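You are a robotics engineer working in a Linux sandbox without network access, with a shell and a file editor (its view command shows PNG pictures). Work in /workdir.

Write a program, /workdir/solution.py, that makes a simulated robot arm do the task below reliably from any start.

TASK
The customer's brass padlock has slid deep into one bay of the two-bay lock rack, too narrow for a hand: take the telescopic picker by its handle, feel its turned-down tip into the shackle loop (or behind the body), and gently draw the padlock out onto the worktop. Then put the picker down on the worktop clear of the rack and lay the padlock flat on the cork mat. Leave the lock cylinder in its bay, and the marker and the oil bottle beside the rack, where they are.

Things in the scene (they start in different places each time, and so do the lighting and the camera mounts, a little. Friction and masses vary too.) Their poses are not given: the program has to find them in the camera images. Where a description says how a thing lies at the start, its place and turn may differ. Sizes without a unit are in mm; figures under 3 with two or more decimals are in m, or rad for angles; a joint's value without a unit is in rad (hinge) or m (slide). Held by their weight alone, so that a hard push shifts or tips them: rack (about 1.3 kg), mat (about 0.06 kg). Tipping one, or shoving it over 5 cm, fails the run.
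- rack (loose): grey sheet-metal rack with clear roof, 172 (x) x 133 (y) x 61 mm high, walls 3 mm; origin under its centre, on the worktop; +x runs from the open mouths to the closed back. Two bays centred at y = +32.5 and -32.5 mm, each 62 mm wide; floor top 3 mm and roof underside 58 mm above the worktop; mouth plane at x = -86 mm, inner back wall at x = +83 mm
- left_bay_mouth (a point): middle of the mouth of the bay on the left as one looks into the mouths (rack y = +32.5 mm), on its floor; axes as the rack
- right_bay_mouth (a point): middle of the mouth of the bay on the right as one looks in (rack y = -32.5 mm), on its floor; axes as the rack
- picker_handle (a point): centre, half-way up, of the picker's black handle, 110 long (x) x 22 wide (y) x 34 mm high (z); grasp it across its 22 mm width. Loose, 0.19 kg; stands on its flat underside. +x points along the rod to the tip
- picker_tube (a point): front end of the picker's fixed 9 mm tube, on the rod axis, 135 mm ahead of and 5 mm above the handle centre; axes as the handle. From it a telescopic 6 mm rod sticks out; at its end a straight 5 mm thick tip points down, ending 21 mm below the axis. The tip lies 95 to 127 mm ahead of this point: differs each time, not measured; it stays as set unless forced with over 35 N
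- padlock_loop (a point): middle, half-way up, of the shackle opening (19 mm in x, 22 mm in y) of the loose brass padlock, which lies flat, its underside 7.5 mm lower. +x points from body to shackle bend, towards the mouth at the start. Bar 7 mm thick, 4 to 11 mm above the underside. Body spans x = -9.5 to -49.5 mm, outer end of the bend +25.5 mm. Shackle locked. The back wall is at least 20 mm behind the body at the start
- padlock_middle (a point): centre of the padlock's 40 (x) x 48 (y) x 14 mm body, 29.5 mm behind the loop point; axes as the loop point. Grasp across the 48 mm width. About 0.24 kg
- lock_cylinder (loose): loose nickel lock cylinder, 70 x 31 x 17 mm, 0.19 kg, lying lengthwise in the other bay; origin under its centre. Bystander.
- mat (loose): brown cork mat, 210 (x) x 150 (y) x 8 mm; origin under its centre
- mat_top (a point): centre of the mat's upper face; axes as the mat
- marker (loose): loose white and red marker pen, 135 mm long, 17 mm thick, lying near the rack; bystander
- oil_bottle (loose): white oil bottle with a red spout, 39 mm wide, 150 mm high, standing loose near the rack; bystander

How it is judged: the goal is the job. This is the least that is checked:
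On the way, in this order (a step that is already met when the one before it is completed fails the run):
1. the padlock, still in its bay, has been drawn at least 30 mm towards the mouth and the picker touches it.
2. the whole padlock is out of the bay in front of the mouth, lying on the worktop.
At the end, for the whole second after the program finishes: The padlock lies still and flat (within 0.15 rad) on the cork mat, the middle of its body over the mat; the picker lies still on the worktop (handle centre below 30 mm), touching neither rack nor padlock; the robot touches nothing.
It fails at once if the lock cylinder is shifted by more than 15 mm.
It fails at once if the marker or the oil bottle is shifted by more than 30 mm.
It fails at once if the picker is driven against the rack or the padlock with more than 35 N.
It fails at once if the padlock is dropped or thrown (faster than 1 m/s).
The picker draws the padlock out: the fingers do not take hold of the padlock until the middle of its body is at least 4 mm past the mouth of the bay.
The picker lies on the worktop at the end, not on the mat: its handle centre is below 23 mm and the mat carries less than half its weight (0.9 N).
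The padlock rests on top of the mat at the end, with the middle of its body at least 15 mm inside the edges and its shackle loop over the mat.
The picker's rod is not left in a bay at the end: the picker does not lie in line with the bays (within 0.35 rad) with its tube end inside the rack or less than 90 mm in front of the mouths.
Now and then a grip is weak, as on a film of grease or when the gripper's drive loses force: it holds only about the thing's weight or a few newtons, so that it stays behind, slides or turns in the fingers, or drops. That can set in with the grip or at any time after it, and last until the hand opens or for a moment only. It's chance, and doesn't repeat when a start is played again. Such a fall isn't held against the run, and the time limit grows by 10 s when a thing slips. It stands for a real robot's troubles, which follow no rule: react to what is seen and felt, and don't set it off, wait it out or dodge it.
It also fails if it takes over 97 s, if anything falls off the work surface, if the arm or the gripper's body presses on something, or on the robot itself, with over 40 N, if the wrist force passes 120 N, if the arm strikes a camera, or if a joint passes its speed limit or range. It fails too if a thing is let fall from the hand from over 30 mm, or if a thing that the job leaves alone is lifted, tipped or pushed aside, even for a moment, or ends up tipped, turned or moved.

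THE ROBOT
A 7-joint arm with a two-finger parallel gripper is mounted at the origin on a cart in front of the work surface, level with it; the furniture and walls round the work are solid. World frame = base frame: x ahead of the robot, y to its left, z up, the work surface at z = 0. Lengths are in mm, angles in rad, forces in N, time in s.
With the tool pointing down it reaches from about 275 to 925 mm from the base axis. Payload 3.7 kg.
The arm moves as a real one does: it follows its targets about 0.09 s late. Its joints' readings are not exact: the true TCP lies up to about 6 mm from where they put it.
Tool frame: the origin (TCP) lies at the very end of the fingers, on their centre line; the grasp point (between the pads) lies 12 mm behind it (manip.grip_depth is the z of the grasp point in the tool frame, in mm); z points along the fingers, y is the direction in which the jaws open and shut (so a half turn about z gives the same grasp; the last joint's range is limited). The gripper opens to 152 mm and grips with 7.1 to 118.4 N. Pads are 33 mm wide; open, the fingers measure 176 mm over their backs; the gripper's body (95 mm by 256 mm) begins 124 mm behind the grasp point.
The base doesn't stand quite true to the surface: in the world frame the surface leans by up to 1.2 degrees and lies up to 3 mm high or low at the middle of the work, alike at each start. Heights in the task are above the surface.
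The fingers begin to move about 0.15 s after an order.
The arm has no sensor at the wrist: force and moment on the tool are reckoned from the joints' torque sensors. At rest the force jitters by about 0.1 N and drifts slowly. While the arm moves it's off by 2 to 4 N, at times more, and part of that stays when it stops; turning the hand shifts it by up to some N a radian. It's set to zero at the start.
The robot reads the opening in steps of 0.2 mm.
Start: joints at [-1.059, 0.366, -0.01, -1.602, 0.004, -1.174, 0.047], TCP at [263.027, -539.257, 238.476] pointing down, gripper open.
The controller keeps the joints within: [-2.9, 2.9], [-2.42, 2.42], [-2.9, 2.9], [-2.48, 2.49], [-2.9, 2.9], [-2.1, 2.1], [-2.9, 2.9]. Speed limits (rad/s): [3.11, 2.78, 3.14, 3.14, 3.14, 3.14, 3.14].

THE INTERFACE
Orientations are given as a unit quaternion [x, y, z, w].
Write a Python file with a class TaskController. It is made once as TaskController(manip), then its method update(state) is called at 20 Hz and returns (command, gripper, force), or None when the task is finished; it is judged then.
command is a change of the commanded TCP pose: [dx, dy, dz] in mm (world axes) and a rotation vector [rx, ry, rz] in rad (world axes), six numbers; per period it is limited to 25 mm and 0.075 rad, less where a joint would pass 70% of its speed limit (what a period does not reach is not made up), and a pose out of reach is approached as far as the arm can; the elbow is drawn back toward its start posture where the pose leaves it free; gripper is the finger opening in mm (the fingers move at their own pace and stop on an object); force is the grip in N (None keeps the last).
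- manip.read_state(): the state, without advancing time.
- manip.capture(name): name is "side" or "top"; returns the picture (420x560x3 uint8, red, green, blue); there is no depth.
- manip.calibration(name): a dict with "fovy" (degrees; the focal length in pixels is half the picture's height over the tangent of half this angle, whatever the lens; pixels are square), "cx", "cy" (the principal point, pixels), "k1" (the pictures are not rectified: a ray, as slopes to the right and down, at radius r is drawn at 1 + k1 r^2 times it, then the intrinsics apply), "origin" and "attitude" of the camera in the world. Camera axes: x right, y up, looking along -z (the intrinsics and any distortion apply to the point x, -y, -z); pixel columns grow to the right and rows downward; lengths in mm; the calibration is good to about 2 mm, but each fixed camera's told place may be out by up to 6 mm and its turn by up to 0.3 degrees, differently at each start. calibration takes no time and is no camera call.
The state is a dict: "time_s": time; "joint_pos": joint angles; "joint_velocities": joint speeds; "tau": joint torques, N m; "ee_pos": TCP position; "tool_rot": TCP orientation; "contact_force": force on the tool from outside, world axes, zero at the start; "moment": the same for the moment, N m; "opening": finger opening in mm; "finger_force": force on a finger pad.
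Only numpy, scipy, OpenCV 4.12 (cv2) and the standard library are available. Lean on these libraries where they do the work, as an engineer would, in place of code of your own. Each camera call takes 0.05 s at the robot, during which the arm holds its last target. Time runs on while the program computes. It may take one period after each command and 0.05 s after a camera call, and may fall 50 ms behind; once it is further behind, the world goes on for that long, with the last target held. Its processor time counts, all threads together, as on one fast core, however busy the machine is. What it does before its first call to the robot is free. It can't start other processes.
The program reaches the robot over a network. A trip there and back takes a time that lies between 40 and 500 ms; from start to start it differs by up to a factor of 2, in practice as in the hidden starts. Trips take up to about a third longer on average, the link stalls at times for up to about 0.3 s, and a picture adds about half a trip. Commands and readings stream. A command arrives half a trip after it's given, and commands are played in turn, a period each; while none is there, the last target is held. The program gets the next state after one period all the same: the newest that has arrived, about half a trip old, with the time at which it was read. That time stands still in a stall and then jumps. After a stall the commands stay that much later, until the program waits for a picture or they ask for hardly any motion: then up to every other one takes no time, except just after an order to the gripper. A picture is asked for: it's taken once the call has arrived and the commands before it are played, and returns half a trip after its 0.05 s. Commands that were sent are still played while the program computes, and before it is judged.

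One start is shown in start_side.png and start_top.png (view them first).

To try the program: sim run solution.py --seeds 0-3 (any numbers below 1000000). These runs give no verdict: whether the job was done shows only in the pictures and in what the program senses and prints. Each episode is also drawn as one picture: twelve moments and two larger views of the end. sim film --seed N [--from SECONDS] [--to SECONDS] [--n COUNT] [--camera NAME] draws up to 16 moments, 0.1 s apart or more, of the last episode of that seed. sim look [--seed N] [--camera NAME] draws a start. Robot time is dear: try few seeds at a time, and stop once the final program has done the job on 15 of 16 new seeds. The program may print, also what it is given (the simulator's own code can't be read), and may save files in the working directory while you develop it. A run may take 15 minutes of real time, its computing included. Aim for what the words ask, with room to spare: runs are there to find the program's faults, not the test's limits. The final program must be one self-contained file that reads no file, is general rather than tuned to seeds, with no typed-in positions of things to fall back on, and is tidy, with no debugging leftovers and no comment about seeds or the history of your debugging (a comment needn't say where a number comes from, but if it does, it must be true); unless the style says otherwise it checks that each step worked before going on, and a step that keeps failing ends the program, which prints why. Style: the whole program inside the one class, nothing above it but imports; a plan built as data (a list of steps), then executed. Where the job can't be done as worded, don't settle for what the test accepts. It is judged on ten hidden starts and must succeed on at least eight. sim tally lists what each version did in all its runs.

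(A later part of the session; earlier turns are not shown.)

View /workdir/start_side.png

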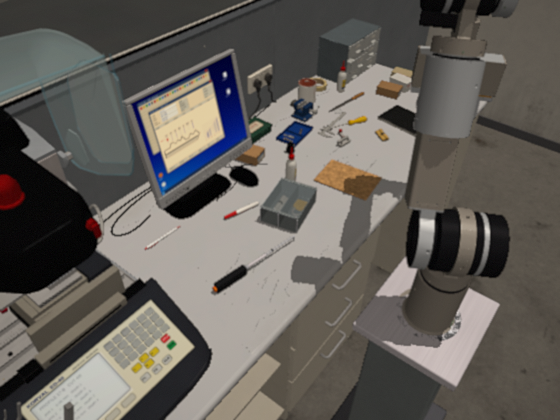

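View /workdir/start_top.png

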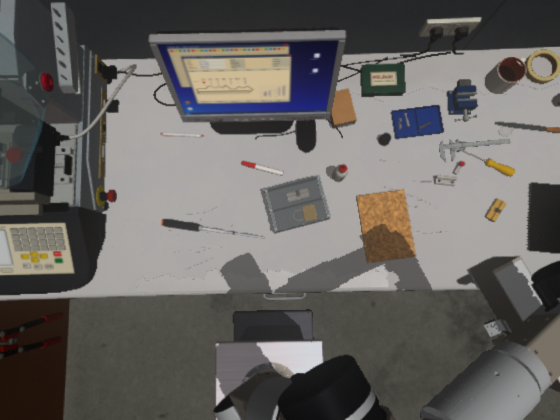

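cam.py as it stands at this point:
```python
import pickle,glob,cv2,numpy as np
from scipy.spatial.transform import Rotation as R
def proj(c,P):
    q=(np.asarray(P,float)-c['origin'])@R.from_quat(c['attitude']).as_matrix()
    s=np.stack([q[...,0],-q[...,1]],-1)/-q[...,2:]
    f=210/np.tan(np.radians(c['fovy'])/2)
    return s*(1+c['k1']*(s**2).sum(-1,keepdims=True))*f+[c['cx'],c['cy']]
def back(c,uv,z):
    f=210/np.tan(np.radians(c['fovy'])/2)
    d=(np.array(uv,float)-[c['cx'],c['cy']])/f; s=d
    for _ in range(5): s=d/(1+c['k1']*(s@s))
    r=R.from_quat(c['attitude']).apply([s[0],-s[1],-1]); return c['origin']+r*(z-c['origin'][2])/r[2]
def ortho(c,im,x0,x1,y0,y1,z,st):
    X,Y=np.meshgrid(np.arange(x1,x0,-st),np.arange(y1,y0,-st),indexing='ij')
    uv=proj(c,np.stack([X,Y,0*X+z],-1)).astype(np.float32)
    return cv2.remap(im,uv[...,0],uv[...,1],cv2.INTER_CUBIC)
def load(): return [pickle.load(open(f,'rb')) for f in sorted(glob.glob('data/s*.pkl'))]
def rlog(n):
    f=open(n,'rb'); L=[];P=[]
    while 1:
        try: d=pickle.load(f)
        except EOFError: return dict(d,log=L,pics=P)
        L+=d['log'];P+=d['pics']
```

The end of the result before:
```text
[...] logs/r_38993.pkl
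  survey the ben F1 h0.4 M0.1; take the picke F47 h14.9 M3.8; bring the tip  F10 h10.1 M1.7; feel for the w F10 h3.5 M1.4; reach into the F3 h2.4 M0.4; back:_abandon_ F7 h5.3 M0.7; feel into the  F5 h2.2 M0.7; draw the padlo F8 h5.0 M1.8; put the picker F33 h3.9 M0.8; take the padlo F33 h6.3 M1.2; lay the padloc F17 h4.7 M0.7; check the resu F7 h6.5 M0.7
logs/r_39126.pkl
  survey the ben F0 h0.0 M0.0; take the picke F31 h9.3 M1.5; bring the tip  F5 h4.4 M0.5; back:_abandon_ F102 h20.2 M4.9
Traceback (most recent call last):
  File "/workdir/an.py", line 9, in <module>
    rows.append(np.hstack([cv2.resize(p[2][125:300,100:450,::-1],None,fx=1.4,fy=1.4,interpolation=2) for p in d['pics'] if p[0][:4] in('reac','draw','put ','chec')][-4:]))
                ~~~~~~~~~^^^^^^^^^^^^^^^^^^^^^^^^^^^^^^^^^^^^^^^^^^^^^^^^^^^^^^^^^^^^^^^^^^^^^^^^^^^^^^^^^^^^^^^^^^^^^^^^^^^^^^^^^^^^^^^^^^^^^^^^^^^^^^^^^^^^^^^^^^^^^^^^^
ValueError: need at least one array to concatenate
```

```bash
cd /workdir; cat > sh.py <<'E'
from cam import *
np.set_printoptions(precision=2,suppress=True,linewidth=200)
def show(f,t0,t1,st=1):
    L=rlog('logs/r_%s.pkl'%f)['log']; print(f)
    for l in [l for l in L if t0<=l['time_s']<=t1][::st]: print(l['tag'][:10],'%.2f'%l['time_s'],l['q'],(l['ee_pos']-l['q'][:3]).round(1),l['contact_force'].round(1),l['moment'],'%.1f %.1f'%(l['finger_force'],l['opening']))
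E
python3 -c "
from sh import *
show('39126',9.8,13,2); show('37602',43,50,4); show('36658',8.2,13.3,3)
d=rlog('logs/r_37602.pkl'); cv2.imwrite('pics/a.png',cv2.resize(d['pics'][-1][2][125:330,100:450,::-1],None,fx=4,fy=4,interpolation=2))"
```

View /workdir/pics/a.png

View /workdir/pics/film_32_2.png

```text
39126
bring the  9.81 [432.28 318.06  14.27  -1.32   0.     0.  ] [-14.3  49.8   0.9] [-0.7  3.2 -3.2] [0.48 0.09 0.01] 90.0 21.6
bring the  9.92 [438.53 304.32  15.48  -1.38   0.01   0.  ] [-16.7  42.2  -0.5] [-1.4 -0.  -3.1] [ 0.06  0.12 -0.02] 90.0 21.6
bring the  10.01 [443.65 287.15  18.04  -1.41   0.02   0.  ] [-16.   40.9  -2.8] [-0.4 -1.2 -2.7] [-0.08  0.04 -0.  ] 90.0 21.6
bring the  10.11 [447.23 270.42  20.92  -1.41   0.03   0.  ] [-12.1  42.3  -5.5] [ 0.2  0.  -3.2] [ 0.06 -0.04  0.  ] 90.0 21.6
bring the  10.22 [449.03 260.9   22.57  -1.41   0.04   0.  ] [-7.5 35.5 -6.3] [-0.1  0.3 -2.5] [ 0.15 -0.02 -0.03] 0.0 23.3
back:_aban 10.32 [449.03 260.9   22.57  -1.41   0.04   0.  ] [-2.  15.3 -3.3] [-0.3 -0.4 -2. ] [ 0.04 -0.01 -0.01] 0.0 30.8
back:_aban 10.41 [449.03 260.9   22.57  -1.41   0.04   0.  ] [ 2.  -1.   0.1] [-0.2 -1.7 -2. ] [-0.17 -0.02 -0.04] 0.0 31.8
back:_aban 10.50 [449.03 260.9   22.57  -1.41   0.04   0.  ] [ 3.6 -6.8  1.7] [-0.7 -2.7  0.1] [-0.3   0.02 -0.06] 0.0 32.0
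back:_aban 10.62 [449.03 260.9   22.57  -1.41   0.04   0.  ] [ 2.7 -3.9  1.4] [-0.7 -0.3 -1.4] [ 0.    0.04 -0.01] 0.0 32.0
back:_aban 10.71 [449.03 260.9   22.57  -1.41   0.04   0.  ] [ 2.2 -2.6  1.2] [ 0.1 -1.4 -1.9] [-0.07 -0.01  0.01] 0.0 31.2
back:_aban 10.81 [449.03 260.9   22.57  -1.41   0.04   0.  ] [ 2.  -2.1  1.2] [ 0.5 -2.1 -0.6] [-0.24 -0.11  0.01] 90.1 19.6
back:_aban 10.91 [449.03 260.9   22.57  -1.41   0.04   0.  ] [ 1.9 -1.9  1.2] [ 0.5 -2.1  1.1] [-0.28 -0.09  0.  ] 90.0 19.2
back:_aban 11.02 [449.03 260.9   22.57  -1.41   0.04   0.  ] [ 1.7 -1.4  1.1] [ 0.9 -2.3  1.3] [-0.3  -0.16  0.01] 90.0 19.2
back:_aban 11.08 [449.03 260.9   22.45  -1.41   0.04   0.  ] [ 1.4 -0.8  1.2] [ 1.  -2.2  1.4] [-0.29 -0.14  0.01] 90.0 19.2
back:_aban 11.22 [449.03 260.9   21.55  -1.41   0.02   0.  ] [0.9 0.1 2.1] [ 0.8 -2.6  1.9] [-0.33 -0.15  0.01] 90.0 19.2
back:_aban 11.31 [449.03 260.9   20.45  -1.41   0.     0.  ] [0.4 0.9 3.2] [ 1.6 -3.7  0.3] [-0.41 -0.24  0.  ] 90.0 19.2
back:_aban 11.41 [449.03 260.9   20.13  -1.41   0.     0.  ] [-1.3  3.7  3.3] [ 3.6 -8.1 41. ] [-1.14 -0.77 -0.07] 90.0 19.2
back:_aban 11.51 [449.75 260.05  21.17  -1.41   0.     0.  ] [-1.9  4.5  2.1] [-3.3 -8.6 70. ] [-1.03  1.22  0.02] 90.0 19.4
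back:_aban 11.61 [450.99 258.56  24.39  -1.41   0.02   0.  ] [-3.2  6.1 -1.1] [ -3.9 -10.   76.7] [-1.57  1.38 -0.  ] 90.1 19.6
back:_aban 11.72 [452.06 257.27  27.69  -1.41   0.03   0.  ] [-4.1  7.2 -4.4] [-8.7  0.1 73.8] [ 1.2   2.6  -0.05] 90.0 19.6
back:_aban 11.82 [452.26 257.03  28.97  -1.41   0.04   0.  ] [-3.9  7.4 -5.6] [-7.9  4.1 38. ] [ 2.03  2.25 -0.03] 90.0 19.6
back:_aban 11.92 [452.26 257.03  28.97  -1.41   0.04   0.  ] [-2.   5.9 -4.7] [-0.  -0.7 -4.1] [-0.06 -0.   -0.  ] 90.0 19.2
back:_aban 12.01 [452.26 257.03  28.97  -1.41   0.04   0.  ] [-1.3  4.  -3.5] [-0.2 -0.4 -3.7] [-0.07 -0.   -0.01] 90.0 19.2
back:_aban 12.11 [452.26 257.03  28.97  -1.41   0.04   0.  ] [-1.1  2.4 -2.3] [ 0.2 -0.5 -3.5] [-0.1  -0.06 -0.  ] 90.0 19.2
back:_aban 12.21 [452.26 257.03  28.97  -1.41   0.04   0.  ] [-0.9  1.5 -1.6] [-0.3  0.1 -3.7] [-0.07 -0.03 -0.  ] 90.0 19.2
back:_aban 12.32 [452.26 257.03  26.97  -1.41   0.04   0.  ] [-0.6  0.8  1. ] [ 0.1 -0.5 -4. ] [-0.09 -0.03 -0.  ] 90.0 19.2
back:_aban 12.42 [452.26 257.03  20.97  -1.41   0.02   0.  ] [-0.3  0.3  7.4] [ 0.1 -1.1 -3.1] [-0.18 -0.04 -0.01] 90.0 19.2
back:_aban 12.52 [452.26 257.03  13.36  -1.41   0.01   0.  ] [-0.3  0.3 15.1] [-0.4 -0.5 -3.7] [-0.11  0.    0.  ] 90.0 19.2
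back:_aban 12.60 [452.26 257.03   8.94  -1.41   0.     0.  ] [-1.1  1.3 18.4] [-1.2 -0.7 -1.9] [-0.09  0.16  0.03] 90.0 19.2
37602
lay the pa 43.02 [397.59 -11.07  24.89   1.38   0.     0.  ] [41.3 35.1  0.9] [-1.2  1.7 -2.5] [0.26 0.12 0.  ] 50.0 47.8
lay the pa 43.23 [391.86 -66.09  24.89   1.38   0.     0.  ] [12.4 72.4  2. ] [-2.   3.  -2.7] [0.32 0.24 0.01] 50.0 47.8
lay the pa 43.42 [ 386.78 -121.86   24.89    1.38    0.      0.  ] [ 9.7 79.6  2.1] [ 0.4  2.8 -2.4] [-0.05 -0.11  0.18] 50.0 47.8
lay the pa 43.62 [ 381.7  -177.62   24.89    1.38    0.      0.  ] [ 6.5 76.1  2.7] [-2.7  1.2 -2.4] [0.02 0.12 0.05] 50.0 47.8
back:_let_ 43.80 [ 381.7  -177.62   24.89    1.38    0.      0.  ] [ 3.5 25.6  4.3] [-1.   1.8  0.1] [-0.02 -0.06  0.08] 0.0 60.5
back:_let_ 44.02 [ 381.7  -177.62   24.89    1.38    0.      0.  ] [-0.9 -1.9  3. ] [-1.8  0.1 -0.7] [-0.02  0.07  0.  ] 0.0 62.0
back:_let_ 44.23 [ 381.7  -177.62   24.89    1.38    0.      0.  ] [0.1 0.5 1.2] [-1.5  0.2 -0.7] [ 0.05 -0.02 -0.01] 0.0 62.0
back:_let_ 44.41 [ 381.7  -177.62   25.64    1.38    0.      0.  ] [ 0.3  0.9 -0.5] [-1.8  0.4 -0.5] [ 0.02 -0.04 -0.01] 0.0 54.3
back:_let_ 44.61 [ 381.7  -177.62   38.01    1.38    0.      0.  ] [  0.1   0.2 -13.1] [-1.7  0.4  0.2] [ 0.   -0.07  0.01] 0.0 54.9
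back:_let_ 44.83 [ 381.7  -177.62   44.55    1.38    0.      0.  ] [ -2.3   2.  -17.2] [-2.4  1.6 -1.5] [-0.02 -0.02  0.07] 0.0 67.9
back:_let_ 45.02 [ 381.7  -177.62   81.89    1.38    0.      0.  ] [ -0.1   0.4 -43. ] [-1.8  0.6  0. ] [-0.14 -0.1   0.07] 0.0 68.1
back:_let_ 45.21 [ 373.64 -190.4   140.26    1.36    0.      0.  ] [  5.8  13.2 -85.5] [-2.3  0.9 -2.7] [-0.   -0.02  0.02] 0.0 68.1
back:_let_ 45.42 [ 342.42 -231.65  172.31    1.3     0.      0.  ] [ 36.6  51.9 -60.7] [-1.   0.4 -0.3] [-0.04 -0.05  0.03] 0.0 68.1
back:_let_ 45.62 [ 286.58 -289.67  175.      1.2     0.      0.  ] [ 78.   85.6 -12.3] [-0.7  2.1  2.3] [ 0.13 -0.24  0.02] 0.0 68.1
back:_let_ 45.83 [ 219.11 -337.02  174.31    1.1     0.      0.  ] [102.8  80.2   2.4] [0.3 1.9 0.1] [ 0.02 -0.15  0.1 ] 0.0 68.1
back:_let_ 46.02 [ 166.23 -364.27  157.41    1.03    0.      0.  ] [91.7 50.7 21.4] [-0.4 -0.2  0.3] [-0.08 -0.07  0.02] 0.0 68.1
back:_let_ 46.23 [ 145.4  -372.66  137.41    1.      0.      0.  ] [48.6 17.7 38. ] [-1.4 -0.4  1.6] [-0.24  0.06  0.06] 0.0 68.1
back:_let_ 46.42 [ 144.94 -372.82  130.      1.      0.      0.  ] [10.8 -1.9 25.6] [-1.   1.5  0.2] [-0.12  0.05  0.13] 0.0 68.1
back:_let_ 46.62 [ 144.94 -372.82  130.      1.      0.      0.  ] [-0.5 -3.   6. ] [-2.   1.1 -2.1] [0.01 0.04 0.01] 0.0 68.1
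back:_let_ 46.83 [ 144.94 -372.82  130.      1.      0.      0.  ] [ 1.4 -0.2  0.7] [-1.4  0.8  0.3] [-0.03 -0.09 -0.02] 0.0 68.1
back:_let_ 47.02 [ 144.94 -372.82  130.      1.      0.      0.  ] [ 1.3  1.  -1.3] [-0.7  0.4  0.3] [-0.02 -0.04 -0.02] 0.0 68.1
back:_let_ 47.23 [ 144.94 -372.82  130.      1.      0.      0.  ] [-0.1  0.9 -1.9] [-1.3  0.6 -0.4] [-0.02 -0.04 -0.03] 0.0 68.1
survey the 47.42 [ 144.94 -372.82  130.      1.      0.      0.  ] [ 0.   0.2 -0.5] [-0.7  0.   0.3] [ 0.   -0.04 -0.04] 0.0 68.1
take the p 48.03 [ 148.84 -371.33  144.5     1.      0.      0.  ] [ -3.8  -1.5 -14.5] [-0.9  0.5 -0.2] [ 0.01 -0.05 -0.02] 0.0 68.1
take the p 48.23 [ 181.34 -356.08  164.5     1.05    0.      0.  ] [-38.1 -12.6 -27.9] [-1.1  1.7 -2.7] [0.2  0.17 0.02] 0.0 68.1
take the p 48.42 [ 242.91 -319.22  175.      1.13    0.      0.  ] [-77.4 -42.9 -16.3] [-2.1 -0.7  0.6] [-0.15  0.06 -0.03] 0.0 68.1
take the p 48.63 [ 305.93 -265.1   175.      1.23    0.      0.  ] [-85.9 -68.   -0.4] [-4.4  0.8 -0.6] [-0.02  0.09 -0.07] 0.0 68.1
take the p 48.83 [ 356.06 -200.67  173.47    1.33    0.      0.  ] [-65.3 -85.3   4.1] [-1.5  0.4 -0.6] [-0.06 -0.1   0.01] 0.0 68.1
take the p 49.03 [ 384.1  -153.62  144.5     1.39    0.      0.  ] [-36.6 -70.1  33.6] [-0.4  0.3 -0.3] [ 0.05 -0.11 -0.04] 0.0 68.1
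take the p 49.23 [ 391.83 -137.59   81.67    1.41    0.      0.  ] [ -9.7 -31.3  84.1] [-1.4  1.9  2.5] [ 0.2  -0.21 -0.03] 0.0 68.1
take the p 49.43 [ 391.83 -137.59   31.47    1.41    0.      0.  ] [ 6.1 -4.4 78.2] [-0.3  2.6  0.7] [ 0.03 -0.04  0.12] 0.0 68.1
36658
take the p 8.21 [426.95 297.07  -0.73  -0.96   0.     0.  ] [0.3 0.3 0.8] [1.5 0.  1.2] [-0.11  0.3   0.16] 0.0 76.0
take the p 8.36 [426.95 297.07  -0.73  -0.96   0.     0.  ] [-0.1 -0.   0.2] [ 1.1 -0.1  0.6] [-0.03  0.2   0.11] 0.0 76.0
take the p 8.51 [426.95 297.07  -0.73  -0.96   0.     0.  ] [-0.4 -0.3 -0.1] [0.6 0.1 0.6] [-0.09  0.12  0.05] 0.0 63.7
take the p 8.66 [426.95 297.07  -0.73  -0.96   0.     0.  ] [-0.5 -0.4 -0.2] [1.  0.7 0.3] [ 0.02 -0.04  0.03] 0.2 31.2
take the p 8.81 [426.95 297.07  -0.73  -0.96   0.     0.  ] [-0.7 -0.5 -0.3] [1.2 0.9 4.3] [0.35 0.05 0.01] 89.9 21.6
take the p 8.96 [426.95 297.07   4.89  -0.96   0.     0.  ] [-0.4 -0.4 -5.9] [-0.  -0.5  1.4] [-0.12  0.31  0.09] 7.9 22.0
take the p 9.10 [426.95 297.07  14.12  -0.96   0.     0.  ] [  0.3   0.1 -14.8] [ 0.3 -0.6  0. ] [-0.09  0.28  0.11] 5.2 22.0
bring the  9.25 [427.63 297.81  15.03  -0.96   0.     0.  ] [ -1.8  -1.8 -11.4] [ 0.6  1.1 -1.5] [-0.15  0.05  0.02] 5.2 22.0
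bring the  9.41 [437.79 308.84  15.03  -0.96   0.     0.  ] [-10.7 -12.   -1.8] [ 0.1 -0.1 -1. ] [ 0.1  -0.02  0.02] 90.0 21.6
bring the  9.56 [457.56 329.72  15.03  -0.98   0.     0.  ] [-26.4 -28.9   1.9] [-1.8 -0.5 -1.8] [-0.38  0.25 -0.06] 90.0 21.6
bring the  9.71 [475.95 344.77  15.16  -1.08   0.     0.  ] [-26.9 -27.4   5.8] [-0.3 -0.2 -1.2] [-0.11  0.13  0.02] 90.0 21.6
bring the  9.85 [498.39 347.93  17.89  -1.19   0.01   0.  ] [-31.   -9.5   2.3] [-0.3  0.7 -1.9] [ 0.34 -0.15 -0.06] 90.0 21.6
bring the  10.01 [519.98 346.38  22.53  -1.21   0.03   0.  ] [-34.7   5.4  -2.5] [-1.2  0.2 -2.6] [-0.08 -0.26 -0.19] 90.0 21.6
bring the  10.16 [525.38 345.78  23.87  -1.21   0.04   0.  ] [-17.1   7.1   0.7] [ 0.2  0.  -2.4] [ 0.1  -0.28 -0.08] 90.0 21.6
feel for t 10.30 [525.38 345.78  23.87  -1.21   0.04   0.  ] [0.3 2.  4.2] [ 1.7 -0.3 -1. ] [-0.19 -0.34 -0.09] 90.0 21.6
feel for t 10.46 [525.38 345.78  23.87  -1.21   0.04   0.  ] [0.7 1.5 2.4] [-0.1 -0.6 -1.5] [-0.06  0.03  0.04] 90.0 21.6
feel for t 10.61 [525.38 345.78  23.87  -1.21   0.04   0.  ] [-0.   2.5  1.4] [-0.5 -0.6 -1.3] [ 0.02 -0.05  0.01] 90.0 21.6
feel for t 10.76 [525.38 345.78  23.87  -1.21   0.04   0.  ] [-0.   2.7  0.9] [-0.1 -0.9 -1.8] [ 0.06 -0.05  0.05] 90.0 21.6
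feel for t 10.90 [525.38 345.78  23.87  -1.21   0.04   0.  ] [0.8 1.9 0.9] [ 0.2 -1.3 -1.9] [ 0.13 -0.01  0.1 ] 90.0 21.6
feel for t 11.06 [525.38 345.78  23.87  -1.21   0.04   0.  ] [1.4 1.5 0.8] [-0.1 -1.1 -2. ] [ 0.11 -0.07  0.06] 90.0 21.6
feel for t 11.20 [525.38 345.78  23.37  -1.21   0.04   0.  ] [0.9 0.9 0.8] [-0.3  0.2 -1.7] [-0.06 -0.1  -0.04] 90.0 21.6
feel for t 11.35 [525.38 345.78  21.87  -1.21   0.04   0.  ] [-0.4 -0.1  1.4] [-0.2  0.3 -1.8] [-0.13 -0.04 -0.03] 90.0 21.6
feel for t 11.38 [525.38 345.78  20.37  -1.21   0.04   0.  ] [-0.6 -0.2  2.8] [-0.   0.5 -2. ] [-0.11 -0.06 -0.04] 90.0 21.6
feel for t 11.65 [525.38 345.78  19.38  -1.21   0.04   0.  ] [-0.5 -0.2  3. ] [ 0.2 -0.1 -1.4] [-0.08 -0.01  0.01] 90.0 21.6
feel for t 11.81 [525.38 345.78  18.86  -1.21   0.04   0.  ] [0.2 0.2 3. ] [ 0.1  0.2 -1.5] [-0.11  0.    0.  ] 90.0 21.6
feel for t 11.95 [525.38 345.78  17.52  -1.21   0.04   0.  ] [0.1 0.1 2.6] [-0.4 -0.1 -1.1] [-0.13 -0.05 -0.03] 90.0 21.6
feel for t 12.10 [525.38 345.78  16.06  -1.21   0.04   0.  ] [-0. -0.  3.] [-0.5 -0.4  0.1] [-0.22 -0.05 -0.02] 90.0 21.6
feel for t 12.26 [525.38 345.78  18.84  -1.21   0.04   0.  ] [ 0.1  0.  -0.8] [-0.8  0.   1.7] [-0.46 -0.15 -0.05] 90.0 21.6
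feel for t 12.41 [525.38 345.78  25.59  -1.21   0.04   0.  ] [ 0.2  0.1 -9.1] [-1.7  0.8  3.9] [-0.81 -0.39 -0.13] 90.0 21.6
feel for t 12.56 [525.38 345.78  39.5   -1.21   0.04   0.  ] [  0.3   0.1 -23.6] [-1.2  1.8  5. ] [-1.02 -0.48 -0.11] 90.0 21.6
feel for t 12.71 [525.38 345.78  42.29  -1.21   0.04   0.  ] [ -1.9  -1.6 -25.4] [ 1.6  1.8 -0.3] [-0.42 -0.73  0.28] 90.0 21.6
feel for t 12.86 [525.38 345.78  42.29  -1.21   0.04   0.  ] [ -5.9  -3.8 -11.7] [-1.1 -0.2 -1.8] [-0.09  0.08  0.02] 90.0 21.6
reach into 13.00 [525.64 345.35  42.29  -1.21   0.04   0.  ] [-1.2 -0.8 -0.7] [ 0.6 -0.2 -1.6] [ 0.05 -0.26 -0.03] 90.0 21.6
```

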